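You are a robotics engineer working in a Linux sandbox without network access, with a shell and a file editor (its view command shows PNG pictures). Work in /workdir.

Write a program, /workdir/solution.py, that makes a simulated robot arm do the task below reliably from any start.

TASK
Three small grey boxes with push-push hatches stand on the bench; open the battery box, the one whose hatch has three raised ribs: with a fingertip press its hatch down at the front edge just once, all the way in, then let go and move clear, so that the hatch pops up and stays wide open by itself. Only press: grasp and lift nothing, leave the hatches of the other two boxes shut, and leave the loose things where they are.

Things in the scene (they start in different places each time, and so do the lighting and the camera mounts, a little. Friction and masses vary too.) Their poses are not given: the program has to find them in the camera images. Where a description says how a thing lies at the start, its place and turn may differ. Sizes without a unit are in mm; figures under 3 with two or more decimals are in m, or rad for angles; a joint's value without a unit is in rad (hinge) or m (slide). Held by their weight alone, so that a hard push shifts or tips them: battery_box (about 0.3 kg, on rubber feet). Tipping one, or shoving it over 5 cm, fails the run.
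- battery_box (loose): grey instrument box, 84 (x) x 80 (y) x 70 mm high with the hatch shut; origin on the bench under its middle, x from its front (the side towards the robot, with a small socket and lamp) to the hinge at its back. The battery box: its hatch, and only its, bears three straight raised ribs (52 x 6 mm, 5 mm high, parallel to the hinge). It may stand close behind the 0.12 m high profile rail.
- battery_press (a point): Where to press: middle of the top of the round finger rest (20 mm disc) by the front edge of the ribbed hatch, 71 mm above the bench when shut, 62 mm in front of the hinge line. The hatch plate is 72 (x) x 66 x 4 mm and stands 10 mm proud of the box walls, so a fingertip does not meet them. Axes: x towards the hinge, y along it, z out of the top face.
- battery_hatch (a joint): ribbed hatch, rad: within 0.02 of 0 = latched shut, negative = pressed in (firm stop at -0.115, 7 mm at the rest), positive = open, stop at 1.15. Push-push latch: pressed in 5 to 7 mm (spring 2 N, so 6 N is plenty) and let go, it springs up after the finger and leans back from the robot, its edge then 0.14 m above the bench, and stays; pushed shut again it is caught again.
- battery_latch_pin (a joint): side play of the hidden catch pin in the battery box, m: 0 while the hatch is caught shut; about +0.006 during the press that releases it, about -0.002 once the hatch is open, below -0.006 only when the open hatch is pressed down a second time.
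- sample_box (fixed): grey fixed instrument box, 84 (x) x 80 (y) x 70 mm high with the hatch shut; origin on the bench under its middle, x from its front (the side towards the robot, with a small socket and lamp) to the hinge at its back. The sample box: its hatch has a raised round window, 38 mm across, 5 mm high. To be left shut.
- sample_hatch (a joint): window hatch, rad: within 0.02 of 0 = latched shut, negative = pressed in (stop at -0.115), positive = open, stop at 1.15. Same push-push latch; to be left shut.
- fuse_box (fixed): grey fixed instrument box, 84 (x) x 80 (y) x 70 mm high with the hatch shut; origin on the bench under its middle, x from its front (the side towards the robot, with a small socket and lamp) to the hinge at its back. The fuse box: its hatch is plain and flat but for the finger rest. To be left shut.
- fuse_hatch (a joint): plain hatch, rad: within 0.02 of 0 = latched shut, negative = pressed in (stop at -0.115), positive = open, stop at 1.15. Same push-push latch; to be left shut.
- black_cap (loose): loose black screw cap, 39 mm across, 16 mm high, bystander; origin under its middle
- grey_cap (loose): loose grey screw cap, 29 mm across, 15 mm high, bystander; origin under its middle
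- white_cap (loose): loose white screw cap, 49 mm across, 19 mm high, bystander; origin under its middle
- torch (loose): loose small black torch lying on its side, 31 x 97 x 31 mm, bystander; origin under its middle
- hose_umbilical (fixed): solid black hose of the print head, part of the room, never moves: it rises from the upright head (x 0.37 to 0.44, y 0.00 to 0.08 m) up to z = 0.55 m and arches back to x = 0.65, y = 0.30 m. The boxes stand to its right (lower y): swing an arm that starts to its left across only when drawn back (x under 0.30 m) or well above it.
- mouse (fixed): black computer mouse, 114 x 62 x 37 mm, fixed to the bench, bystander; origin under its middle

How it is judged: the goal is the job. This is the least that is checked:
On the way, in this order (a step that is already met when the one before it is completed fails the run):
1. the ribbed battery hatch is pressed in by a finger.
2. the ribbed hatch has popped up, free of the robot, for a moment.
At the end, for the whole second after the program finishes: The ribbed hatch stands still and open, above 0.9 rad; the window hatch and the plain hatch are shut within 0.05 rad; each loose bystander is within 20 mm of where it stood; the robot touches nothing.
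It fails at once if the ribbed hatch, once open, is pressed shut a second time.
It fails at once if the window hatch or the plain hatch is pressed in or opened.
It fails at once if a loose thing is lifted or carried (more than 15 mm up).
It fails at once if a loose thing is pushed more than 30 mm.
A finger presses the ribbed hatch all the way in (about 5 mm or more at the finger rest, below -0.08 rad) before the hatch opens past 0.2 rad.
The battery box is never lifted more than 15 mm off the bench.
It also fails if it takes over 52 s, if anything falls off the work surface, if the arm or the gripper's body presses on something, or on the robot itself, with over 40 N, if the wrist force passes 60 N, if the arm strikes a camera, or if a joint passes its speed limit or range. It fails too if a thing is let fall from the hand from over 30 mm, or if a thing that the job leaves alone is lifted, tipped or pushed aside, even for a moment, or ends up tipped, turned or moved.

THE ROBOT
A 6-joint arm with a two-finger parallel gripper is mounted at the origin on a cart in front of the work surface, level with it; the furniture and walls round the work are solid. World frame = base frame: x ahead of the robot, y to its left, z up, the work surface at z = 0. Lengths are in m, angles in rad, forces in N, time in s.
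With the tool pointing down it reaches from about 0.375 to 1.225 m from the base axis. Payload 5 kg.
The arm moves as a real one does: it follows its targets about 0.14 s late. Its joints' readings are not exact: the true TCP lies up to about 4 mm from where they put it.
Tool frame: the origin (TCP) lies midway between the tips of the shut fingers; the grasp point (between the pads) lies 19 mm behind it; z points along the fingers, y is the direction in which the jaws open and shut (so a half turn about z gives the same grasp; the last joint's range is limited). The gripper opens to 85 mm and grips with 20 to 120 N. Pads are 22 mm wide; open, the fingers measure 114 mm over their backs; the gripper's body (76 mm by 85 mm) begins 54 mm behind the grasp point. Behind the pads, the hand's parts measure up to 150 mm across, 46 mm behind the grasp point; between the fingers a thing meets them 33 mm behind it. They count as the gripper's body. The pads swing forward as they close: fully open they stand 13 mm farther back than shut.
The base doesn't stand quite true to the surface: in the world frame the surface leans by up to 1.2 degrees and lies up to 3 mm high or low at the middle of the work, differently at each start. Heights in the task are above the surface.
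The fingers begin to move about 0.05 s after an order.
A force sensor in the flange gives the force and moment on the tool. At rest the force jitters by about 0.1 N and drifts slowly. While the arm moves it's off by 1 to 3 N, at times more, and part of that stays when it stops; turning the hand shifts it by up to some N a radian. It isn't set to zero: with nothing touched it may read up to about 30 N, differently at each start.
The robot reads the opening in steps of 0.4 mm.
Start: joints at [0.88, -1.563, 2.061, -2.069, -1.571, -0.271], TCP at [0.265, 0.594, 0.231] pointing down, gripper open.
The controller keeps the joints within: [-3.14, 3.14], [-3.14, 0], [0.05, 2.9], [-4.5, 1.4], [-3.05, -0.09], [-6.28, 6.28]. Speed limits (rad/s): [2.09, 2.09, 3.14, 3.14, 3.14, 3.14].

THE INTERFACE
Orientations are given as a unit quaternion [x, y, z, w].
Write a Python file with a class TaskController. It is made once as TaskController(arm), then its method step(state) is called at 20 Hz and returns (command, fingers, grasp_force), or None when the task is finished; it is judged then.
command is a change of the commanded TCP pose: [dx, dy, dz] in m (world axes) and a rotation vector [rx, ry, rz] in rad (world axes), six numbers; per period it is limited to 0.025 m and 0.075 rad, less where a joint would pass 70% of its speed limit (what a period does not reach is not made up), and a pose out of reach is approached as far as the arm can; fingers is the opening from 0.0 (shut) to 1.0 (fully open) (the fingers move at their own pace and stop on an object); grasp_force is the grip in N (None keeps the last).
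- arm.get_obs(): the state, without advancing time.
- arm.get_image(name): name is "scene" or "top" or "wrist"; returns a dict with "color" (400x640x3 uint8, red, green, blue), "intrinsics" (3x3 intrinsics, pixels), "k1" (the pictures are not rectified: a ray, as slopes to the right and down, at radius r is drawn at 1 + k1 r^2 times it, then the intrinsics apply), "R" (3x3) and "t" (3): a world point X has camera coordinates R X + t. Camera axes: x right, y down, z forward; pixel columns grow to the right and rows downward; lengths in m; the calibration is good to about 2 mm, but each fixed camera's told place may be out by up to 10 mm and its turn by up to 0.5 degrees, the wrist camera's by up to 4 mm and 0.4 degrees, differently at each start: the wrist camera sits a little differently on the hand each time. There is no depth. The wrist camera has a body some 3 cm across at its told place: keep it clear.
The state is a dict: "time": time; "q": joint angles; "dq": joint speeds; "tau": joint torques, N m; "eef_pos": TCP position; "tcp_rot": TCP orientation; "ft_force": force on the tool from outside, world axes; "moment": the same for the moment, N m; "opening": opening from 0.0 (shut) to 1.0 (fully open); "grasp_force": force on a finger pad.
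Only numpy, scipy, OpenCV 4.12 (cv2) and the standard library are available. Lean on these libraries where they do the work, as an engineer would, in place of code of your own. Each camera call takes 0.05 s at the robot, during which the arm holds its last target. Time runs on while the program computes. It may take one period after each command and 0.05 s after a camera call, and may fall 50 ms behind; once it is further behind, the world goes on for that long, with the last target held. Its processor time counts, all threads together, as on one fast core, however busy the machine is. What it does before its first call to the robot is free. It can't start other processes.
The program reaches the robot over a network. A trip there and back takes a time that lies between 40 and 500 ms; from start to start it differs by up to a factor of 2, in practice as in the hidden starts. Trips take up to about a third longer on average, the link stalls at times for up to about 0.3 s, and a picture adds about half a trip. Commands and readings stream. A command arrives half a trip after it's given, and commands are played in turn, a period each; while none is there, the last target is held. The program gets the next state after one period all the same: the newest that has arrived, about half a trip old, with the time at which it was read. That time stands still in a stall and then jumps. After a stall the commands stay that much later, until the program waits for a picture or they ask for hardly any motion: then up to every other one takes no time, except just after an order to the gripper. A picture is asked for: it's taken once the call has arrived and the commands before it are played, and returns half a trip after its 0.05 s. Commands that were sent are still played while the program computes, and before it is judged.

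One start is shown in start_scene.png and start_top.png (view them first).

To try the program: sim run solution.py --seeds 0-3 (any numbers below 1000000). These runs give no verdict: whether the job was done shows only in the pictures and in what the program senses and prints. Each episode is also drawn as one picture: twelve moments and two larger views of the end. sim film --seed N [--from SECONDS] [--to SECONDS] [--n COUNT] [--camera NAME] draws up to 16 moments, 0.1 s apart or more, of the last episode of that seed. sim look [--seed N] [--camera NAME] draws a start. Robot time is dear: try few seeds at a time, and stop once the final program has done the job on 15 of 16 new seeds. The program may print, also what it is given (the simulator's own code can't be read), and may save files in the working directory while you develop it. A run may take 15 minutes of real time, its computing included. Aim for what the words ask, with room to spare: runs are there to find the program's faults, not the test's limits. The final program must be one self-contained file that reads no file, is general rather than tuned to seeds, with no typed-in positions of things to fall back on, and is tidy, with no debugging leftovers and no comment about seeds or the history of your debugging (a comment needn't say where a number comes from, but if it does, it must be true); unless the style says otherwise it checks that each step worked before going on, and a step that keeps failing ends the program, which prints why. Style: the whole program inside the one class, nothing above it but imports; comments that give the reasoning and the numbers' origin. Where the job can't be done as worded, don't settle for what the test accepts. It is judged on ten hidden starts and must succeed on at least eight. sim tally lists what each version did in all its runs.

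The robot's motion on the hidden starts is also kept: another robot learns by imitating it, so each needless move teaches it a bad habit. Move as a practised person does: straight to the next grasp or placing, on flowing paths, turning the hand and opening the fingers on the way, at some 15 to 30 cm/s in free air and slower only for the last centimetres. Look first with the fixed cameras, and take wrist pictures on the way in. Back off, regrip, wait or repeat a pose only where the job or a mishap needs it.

View /workdir/start_scene.png

View /workdir/start_top.png

```bash
cd /workdir; ls -la; sim --help; sim run --help; sim look --help; sim film --help; nproc; python3 -c "import matplotlib, PIL"
```

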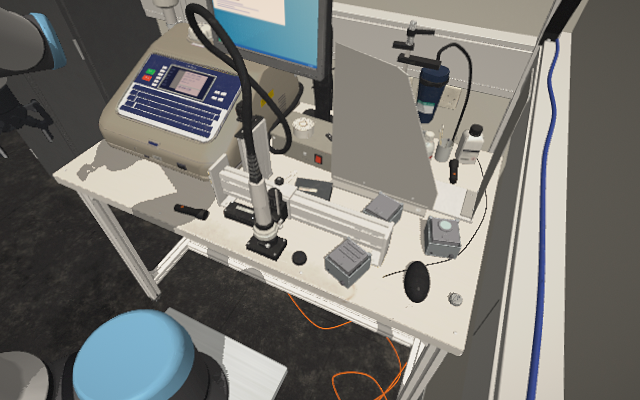

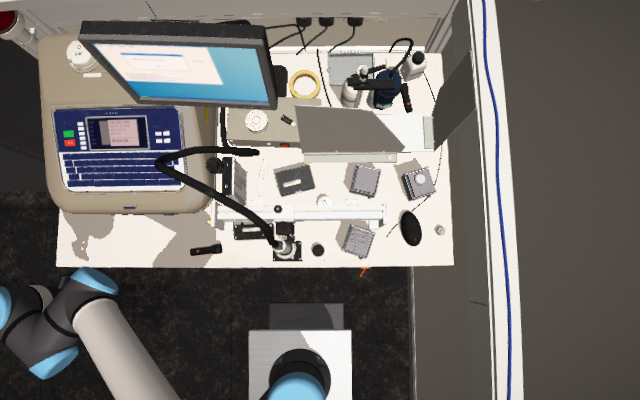

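```text
total 716
drwxr-xr-x  3 agent agent   4096 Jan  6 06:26 .
drwxr-xr-x 23 root  root    4096 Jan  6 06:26 ..
drwxr-xr-x  2 agent agent   4096 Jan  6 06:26 pics
-rw-r--r--  1 agent agent 368161 Jan  1  1970 start_scene.png
-rw-r--r--  1 agent agent 348180 Jan  1  1970 start_top.png
usage: sim [-h] {run,look,film,tally} ...

positional arguments:
  {run,look,film,tally}

options:
  -h, --help            show this help message and exit
usage: sim run [-h] [--seeds SEEDS] [--film] program

positional arguments:
  program

options:
  -h, --help     show this help message and exit
  --seeds SEEDS
  --film
usage: sim look [-h] [--seed SEED] [--camera CAMERA]

options:
  -h, --help       show this help message and exit
  --seed SEED
  --camera CAMERA
usage: sim film [-h] [--seed SEED] [--from START] [--to STOP] [--n N]
                [--camera CAMERA]

options:
  -h, --help       show this help message and exit
  --seed SEED
  --from START
  --to STOP
  --n N
  --camera CAMERA
4
Traceback (most recent call last):
  File "<string>", line 1, in <module>
    import matplotlib, PIL
ModuleNotFoundError: No module named 'matplotlib'
```

```bash
cd /workdir; for s in 0 1 2; do sim look --seed $s; done; sim look --seed 0 --camera wrist;  sim look --seed 1 --camera top; ls -la pics; python3 -c "import cv2,scipy,numpy;print(cv2.__version__,scipy.__version__,numpy.__version__)"; sim tally
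```

```text
picture: /workdir/pics/look_1.png
picture: /workdir/pics/look_2.png
picture: /workdir/pics/look_3.png
picture: /workdir/pics/look_4.png
picture: /workdir/pics/look_5.png
total 1756
drwxr-xr-x 2 agent agent   4096 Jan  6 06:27 .
drwxr-xr-x 3 agent agent   4096 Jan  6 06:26 ..
-rw-r--r-- 1 agent agent 339759 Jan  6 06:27 look_1.png
-rw-r--r-- 1 agent agent 362401 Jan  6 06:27 look_2.png
-rw-r--r-- 1 agent agent 364091 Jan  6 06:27 look_3.png
-rw-r--r-- 1 agent agent 371689 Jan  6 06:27 look_4.png
-rw-r--r-- 1 agent agent 347368 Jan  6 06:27 look_5.png
4.12.0 1.16.1 2.3.5
no runs yet
```

View /workdir/pics/look_2.png

View /workdir/pics/look_4.png

View /workdir/pics/look_5.png

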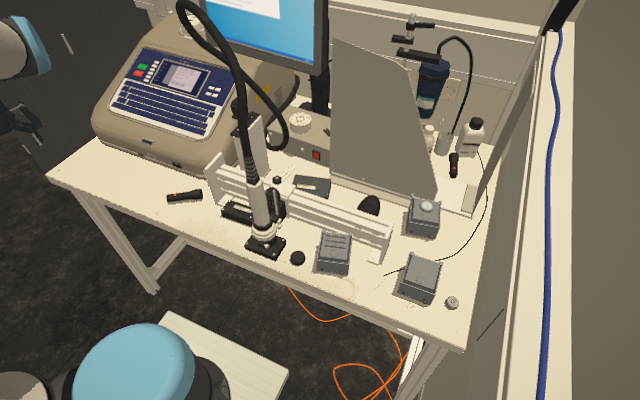

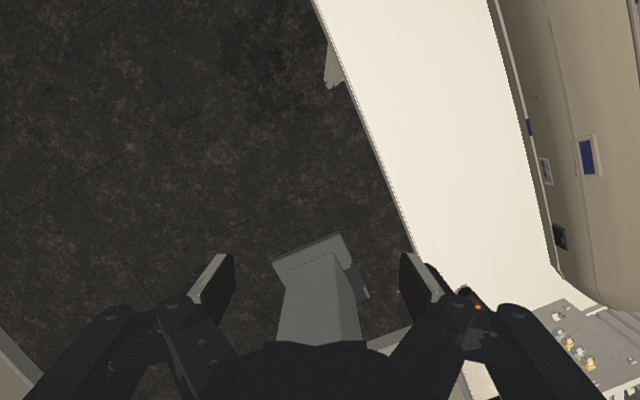

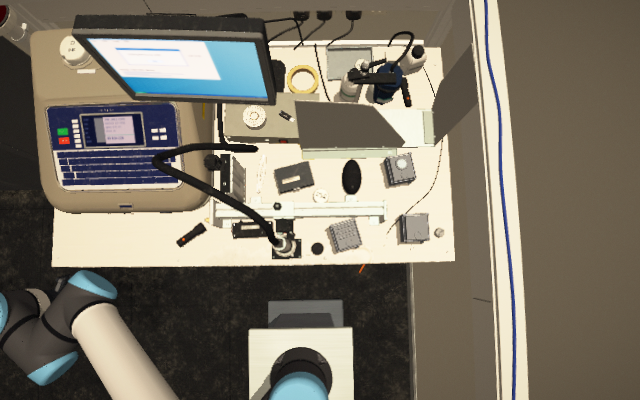

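```bash
cd /workdir; mkdir -p data; cat > cap.py <<'E'
import numpy as np, pickle, os, time
class TaskController:
    def __init__(s, arm):
        s.arm=arm
    def step(s, st):
        d={'st':st}
        for n in ('top','scene','wrist'):
            d[n]=s.arm.get_image(n); print(n, s.arm.get_obs()['time'])
        k=len([f for f in os.listdir('/workdir/data') if f.startswith('cap')])
        pickle.dump(d,open('/workdir/data/cap%02d.pkl'%k,'wb'))
        if k==0:
            print(st)
            for n in ('top','scene','wrist'): print({a:b for a,b in d[n].items() if a!='color'})
        return None
E
time sim run cap.py --seeds 0-0; ls data
```

```text
seed 0: ran (1.92 s)
  peaks (forces smoothed over 0.04 s; joint_speed as a share of its limit): {'wrist_N': 0.02, 'joint_speed': 0.0}
  printed:
    top 0.15
    scene 0.3583
    wrist 0.5667
    {'time': 0.0, 'q': array([ 0.87999616, -1.56330199,  2.06120723, -2.06879858, -1.57079942,
           -0.2710101 ]), 'dq': array([ 0.00111646, -0.00055006, -0.00230161, -0.00111029, -0.00109115,
           -0.00030198]), 'tau': array([-8.96783811e-03, -4.22309463e+01, -4.12341095e+01, -4.14167203e+00,
           -1.88269408e-02,  2.00580952e-02]), 'eef_pos': array([0.26493841, 0.59357192, 0.23134273]), 'tcp_rot': array([ 8.38918576e-01,  5.44256943e-01,  4.67364707e-05, -1.30682698e-05]), 'ft_force': array([  6.05678132,  11.45304284, -19.17184766]), 'moment': array([ 0.27024063, -0.35030623, -0.12337444]), 'grasp_force': 0.0, 'opening': 1.0012997658079623}
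    {'intrinsics': array([[437.08062022,   0.        , 317.0925124 ],
           [  0.        , 437.08062022, 199.18241088],
           [  0.        ,   0.        ,   1.        ]]), 'k1': -0.09993804794563096, 'R': array([[-2.30716806e-04, -9.99957446e-01, -9.22243732e-03],
           [-9.87541368e-01,  1.67907036e-03, -1.57350652e-01],
           [ 1.57359441e-01,  9.07123492e-03, -9.87499731e-01]]), 't': array([-0.03505979,  0.57414426,  1.30089666])}
    {'intrinsics': array([[369.87456217,   0.        , 319.7937857 ],
           [  0.        , 369.87456217, 192.09065429],
           [  0.        ,   0.        ,   1.        ]]), 'k1': 0.026146010286711745, 'R': array([[ 0.3934063 , -0.91863907, -0.03652039],
           [-0.70112778, -0.27408858, -0.65825169],
           [ 0.5946859 ,  0.28456582, -0.75191155]]), 't': array([-0.27122605,  0.40723932,  0.75723241])}
    {'intrinsics': array([[280.27533262,   0.        , 320.92165639],
           [  0.        , 280.27533262, 200.71356234],
           [  0.        ,   0.        ,   1.        ]]), 'k1': -0.04955825645618823, 'R': array([[ 9.13294887e-01, -4.07298411e-01,  6.73259926e-04],
           [-3.90353646e-01, -8.74825016e-01,  2.86888867e-01],
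           [-1.16260395e-01, -2.62276945e-01, -9.57963634e-01]]), 't': array([-0.00471859,  0.58529554,  0.56538393])}
1 run
cap00.pkl

real	0m5.253s
user	0m0.023s
sys	0m0.008s
```

```bash
cd /workdir; sim run cap.py --seeds 1-15 | grep -v peaks | tr '\n' ' '; cat > common.py <<'E'
import numpy as np, cv2, pickle, glob
from scipy.spatial.transform import Rotation as Rot
def proj(c,X):
    X=np.asarray(X,float); p=X@c['R'].T+c['t']; xy=p[...,:2]/p[...,2:3]
    xy=xy*(1+c['k1']*(xy**2).sum(-1,keepdims=True)); K=c['intrinsics']
    return xy*K[0,0]+K[:2,2]
def ortho(c,z,x0,x1,y0,y1,res):
    xs=np.arange(x1,x0,-res); ys=np.arange(y1,y0,-res)
    X,Y=np.meshgrid(xs,ys,indexing='ij')
    uv=proj(c,np.stack([X,Y,np.full_like(X,z)],-1)).astype(np.float32)
    return cv2.remap(c['color'],uv[...,0],uv[...,1],cv2.INTER_CUBIC)
caps=[pickle.load(open(f,'rb')) for f in sorted(glob.glob('/workdir/data/cap*.pkl'))]
E
cat > v.py <<'E'
from common import *
for n in('top','scene'):
  ims=[ortho(d[n],0.07,0.3,0.75,-0.5,0.1,0.00125) for d in caps]
  cv2.imwrite(f'o_{n}.png',np.vstack([np.hstack(ims[i:i+4]) for i in range(0,16,4)])[...,::-1])
d=caps[0]
for n in('top','scene','wrist'): print(-d[n]['R'].T@d[n]['t'])
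for d in caps[:4]:
  R=Rot.from_quat(d['st']['tcp_rot']).as_matrix();c=d['wrist']
  print(R.T@(-c['R'].T@c['t']-d['st']['eef_pos']),(R.T@c['R'].T).round(3), c['intrinsics'][0])
E
python3 v.py
```

View /workdir/o_top.png

View /workdir/o_scene.png

```text
seed 1: ran (1.92 s)   printed:     top 0.15     scene 0.3667     wrist 0.5667 seed 2: ran (1.87 s)   printed:     top 0.15     scene 0.3417     wrist 0.5333 seed 3: ran (1.87 s)   printed:     top 0.15     scene 0.3333     wrist 0.525 seed 4: ran (1.76 s)   printed:     top 0.125     scene 0.275     wrist 0.425 seed 5: ran (1.75 s)   printed:     top 0.1167     scene 0.2667     wrist 0.4167 seed 6: ran (1.72 s)   printed:     top 0.1083     scene 0.25     wrist 0.3917 seed 7: ran (1.89 s)   printed:     top 0.15     scene 0.3417     wrist 0.5417 seed 8: ran (1.81 s)   printed:     top 0.1417     scene 0.3     wrist 0.4667 seed 9: ran (1.72 s)   printed:     top 0.1083     scene 0.2583     wrist 0.4 seed 10: ran (1.8 s)   printed:     top 0.125     scene 0.3     wrist 0.4667 seed 11: ran (1.71 s)   printed:     top 0.1083     scene 0.25     wrist 0.3833 seed 12: ran (1.81 s)   printed:     top 0.125     scene 0.3083     wrist 0.475 seed 13: ran (1.78 s)   printed:     top 0.125     scene 0.2917     wrist 0.45 seed 14: ran (1.87 s)   printed:     top 0.15     scene 0.3333     wrist 0.525 seed 15: ran (1.75 s)   printed:     top 0.1167     scene 0.2667     wrist 0.4167 15 run [ 0.36227475 -0.04782306  1.37465374]
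[-0.0580866  -0.35302167  0.82753248]
[0.29851347 0.65839648 0.37370565]
[ 0.07289346  0.00424355 -0.14235605] [[ 0.    -0.958 -0.287]
 [ 1.     0.     0.001]
 [-0.001 -0.287  0.958]] [280.27533262   0.         320.92165639]
[ 0.07289354  0.00424686 -0.14235175] [[ 0.    -0.958 -0.287]
 [ 1.     0.     0.001]
 [-0.001 -0.287  0.958]] [280.27533262   0.         320.92165639]
[ 0.07288926  0.00424402 -0.14235132] [[ 0.    -0.958 -0.287]
 [ 1.     0.     0.001]
 [-0.001 -0.287  0.958]] [280.27533262   0.         320.92165639]
[ 0.07289008  0.00424687 -0.14235126] [[ 0.    -0.958 -0.287]
 [ 1.     0.     0.001]
 [-0.001 -0.287  0.958]] [280.27533262   0.         320.92165639]
```

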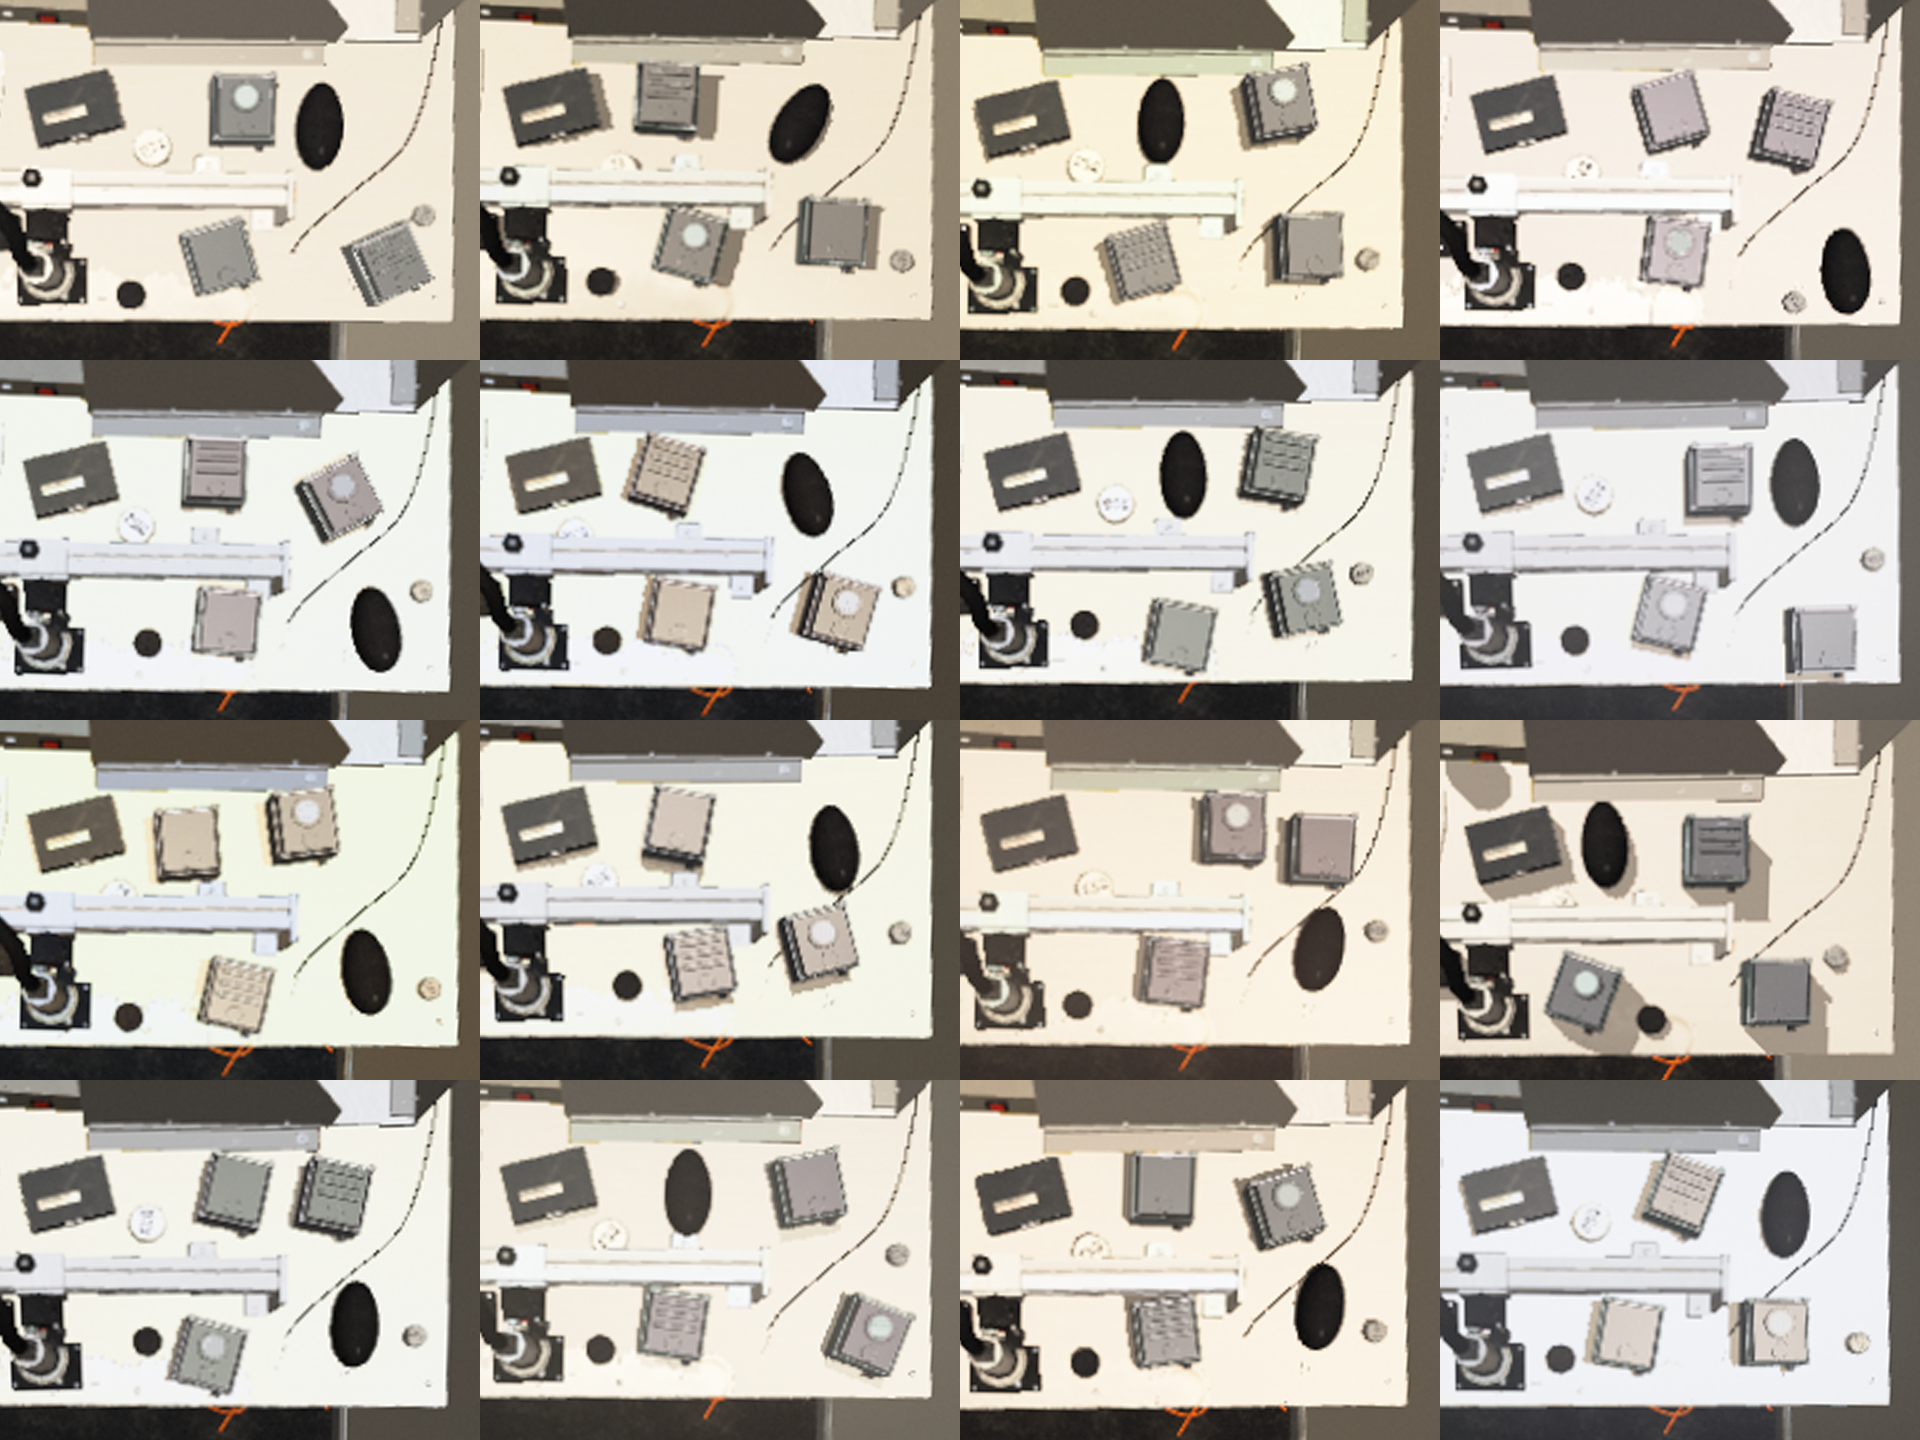

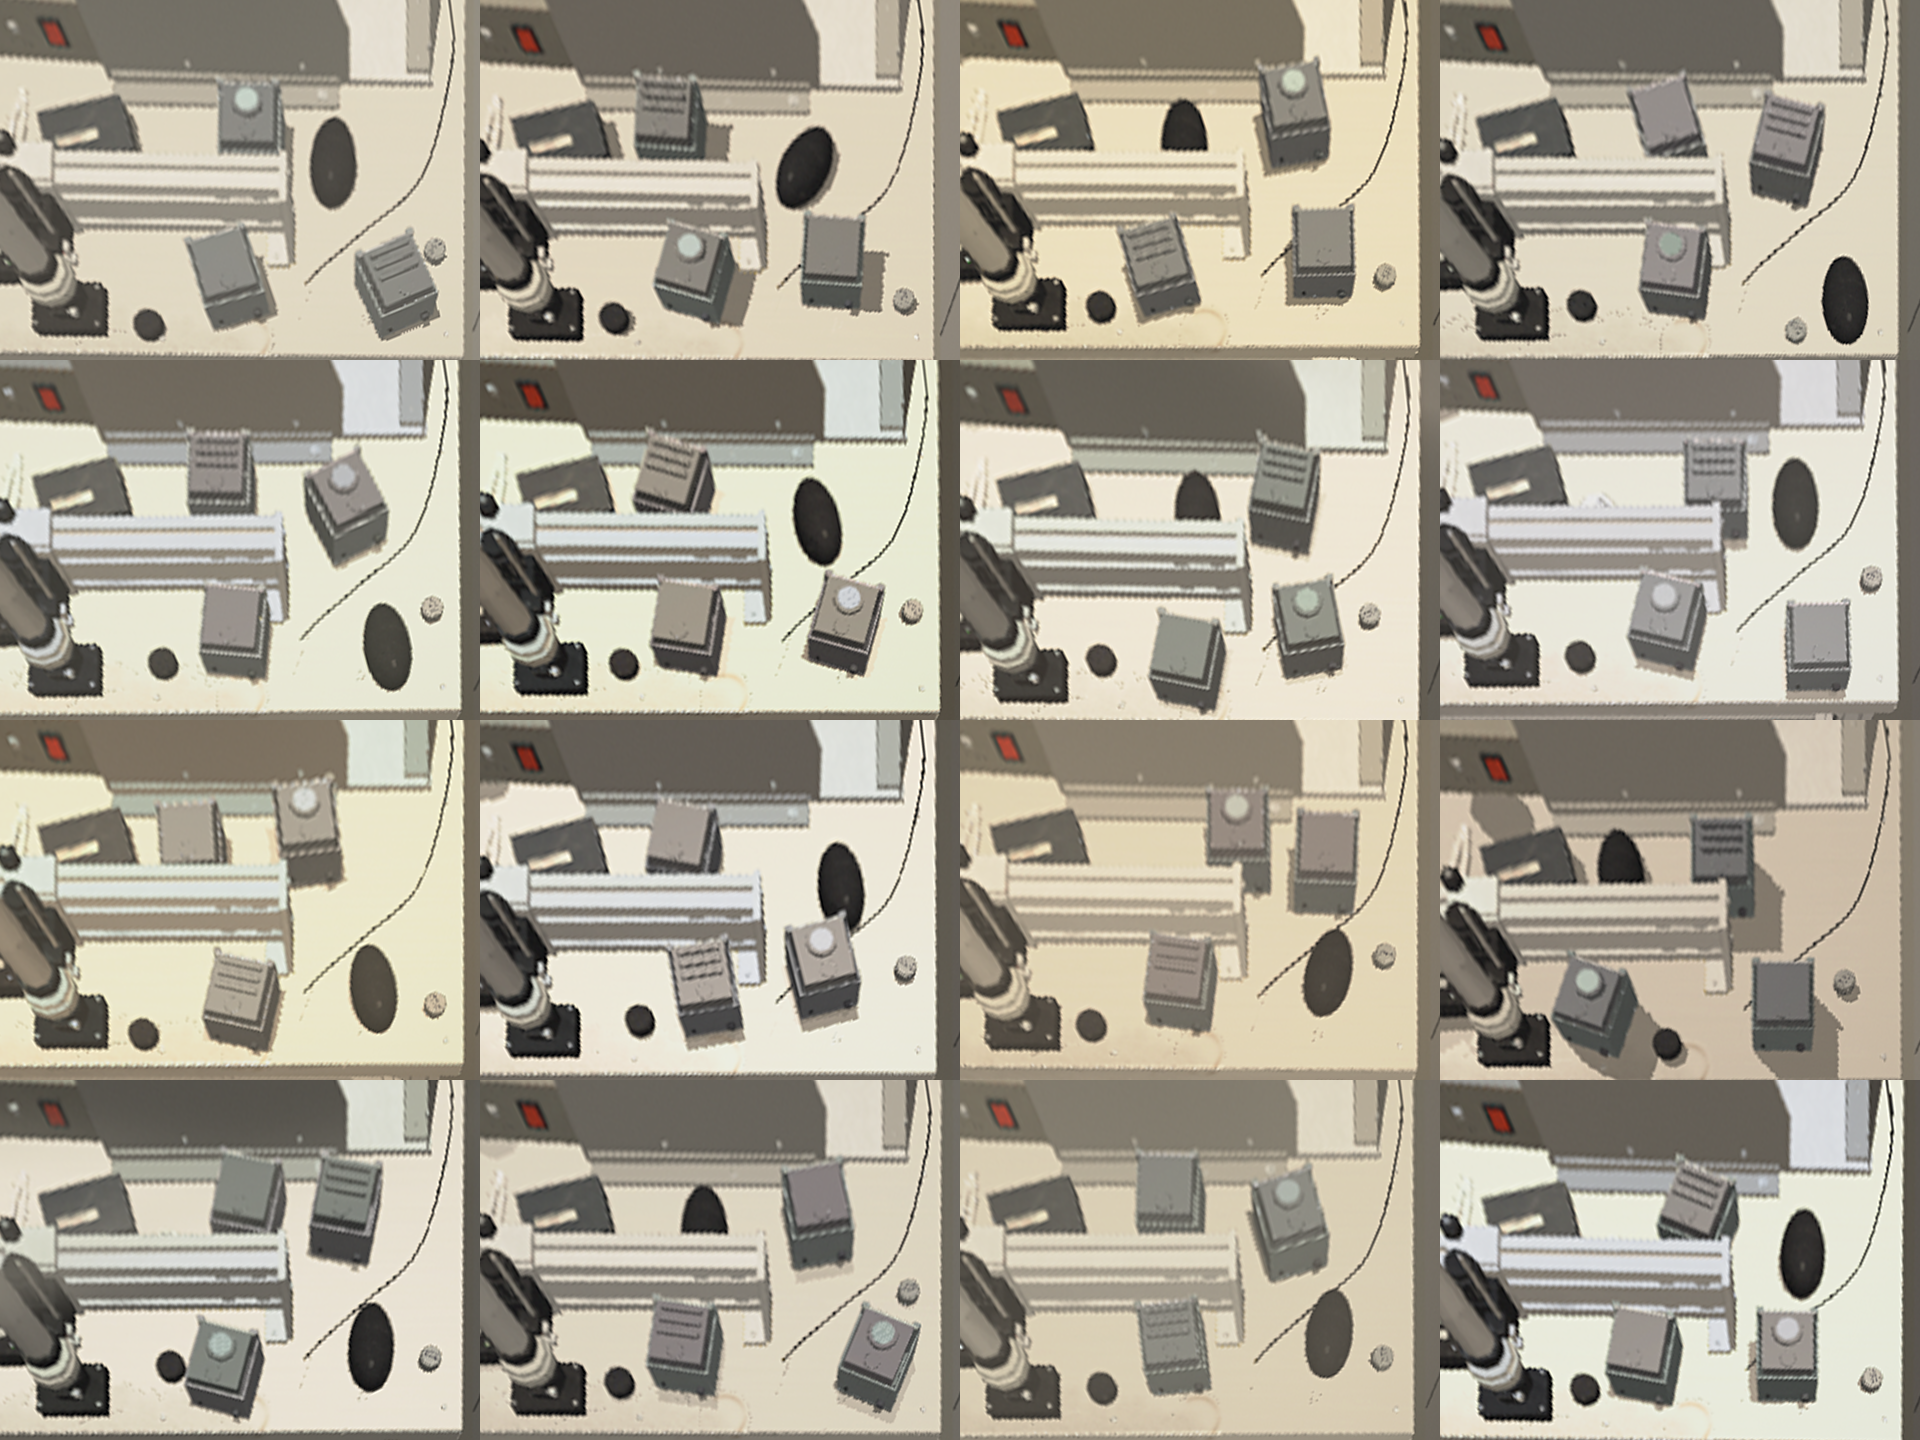

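```bash
cd /workdir; cat > v2.py <<'E'
from common import *
d=caps[2]
def crop(c,x0,x1,y0,y1,s):
    im=cv2.resize(c['color'][y0:y1,x0:x1,::-1],None,fx=s,fy=s,interpolation=cv2.INTER_CUBIC)
    for x in range((x0+19)//20*20,x1,20):
        cv2.putText(im,str(x),(int((x-x0+.5)*s),12),0,.4,(0,0,255)); cv2.line(im,(int((x-x0+.5)*s),0),(int((x-x0+.5)*s),20),(0,0,255))
    for y in range((y0+19)//20*20,y1,20):
        cv2.putText(im,str(y),(0,int((y-y0+.5)*s)),0,.4,(0,0,255)); cv2.line(im,(0,int((y-y0+.5)*s)),(30,int((y-y0+.5)*s)),(0,0,255))
    return im
cv2.imwrite('a.png',crop(d['top'],140,540,0,300,4));cv2.imwrite('b.png',crop(d['scene'],160,580,0,360,4))
E
python3 v2.py
```

View /workdir/a.png

View /workdir/b.png

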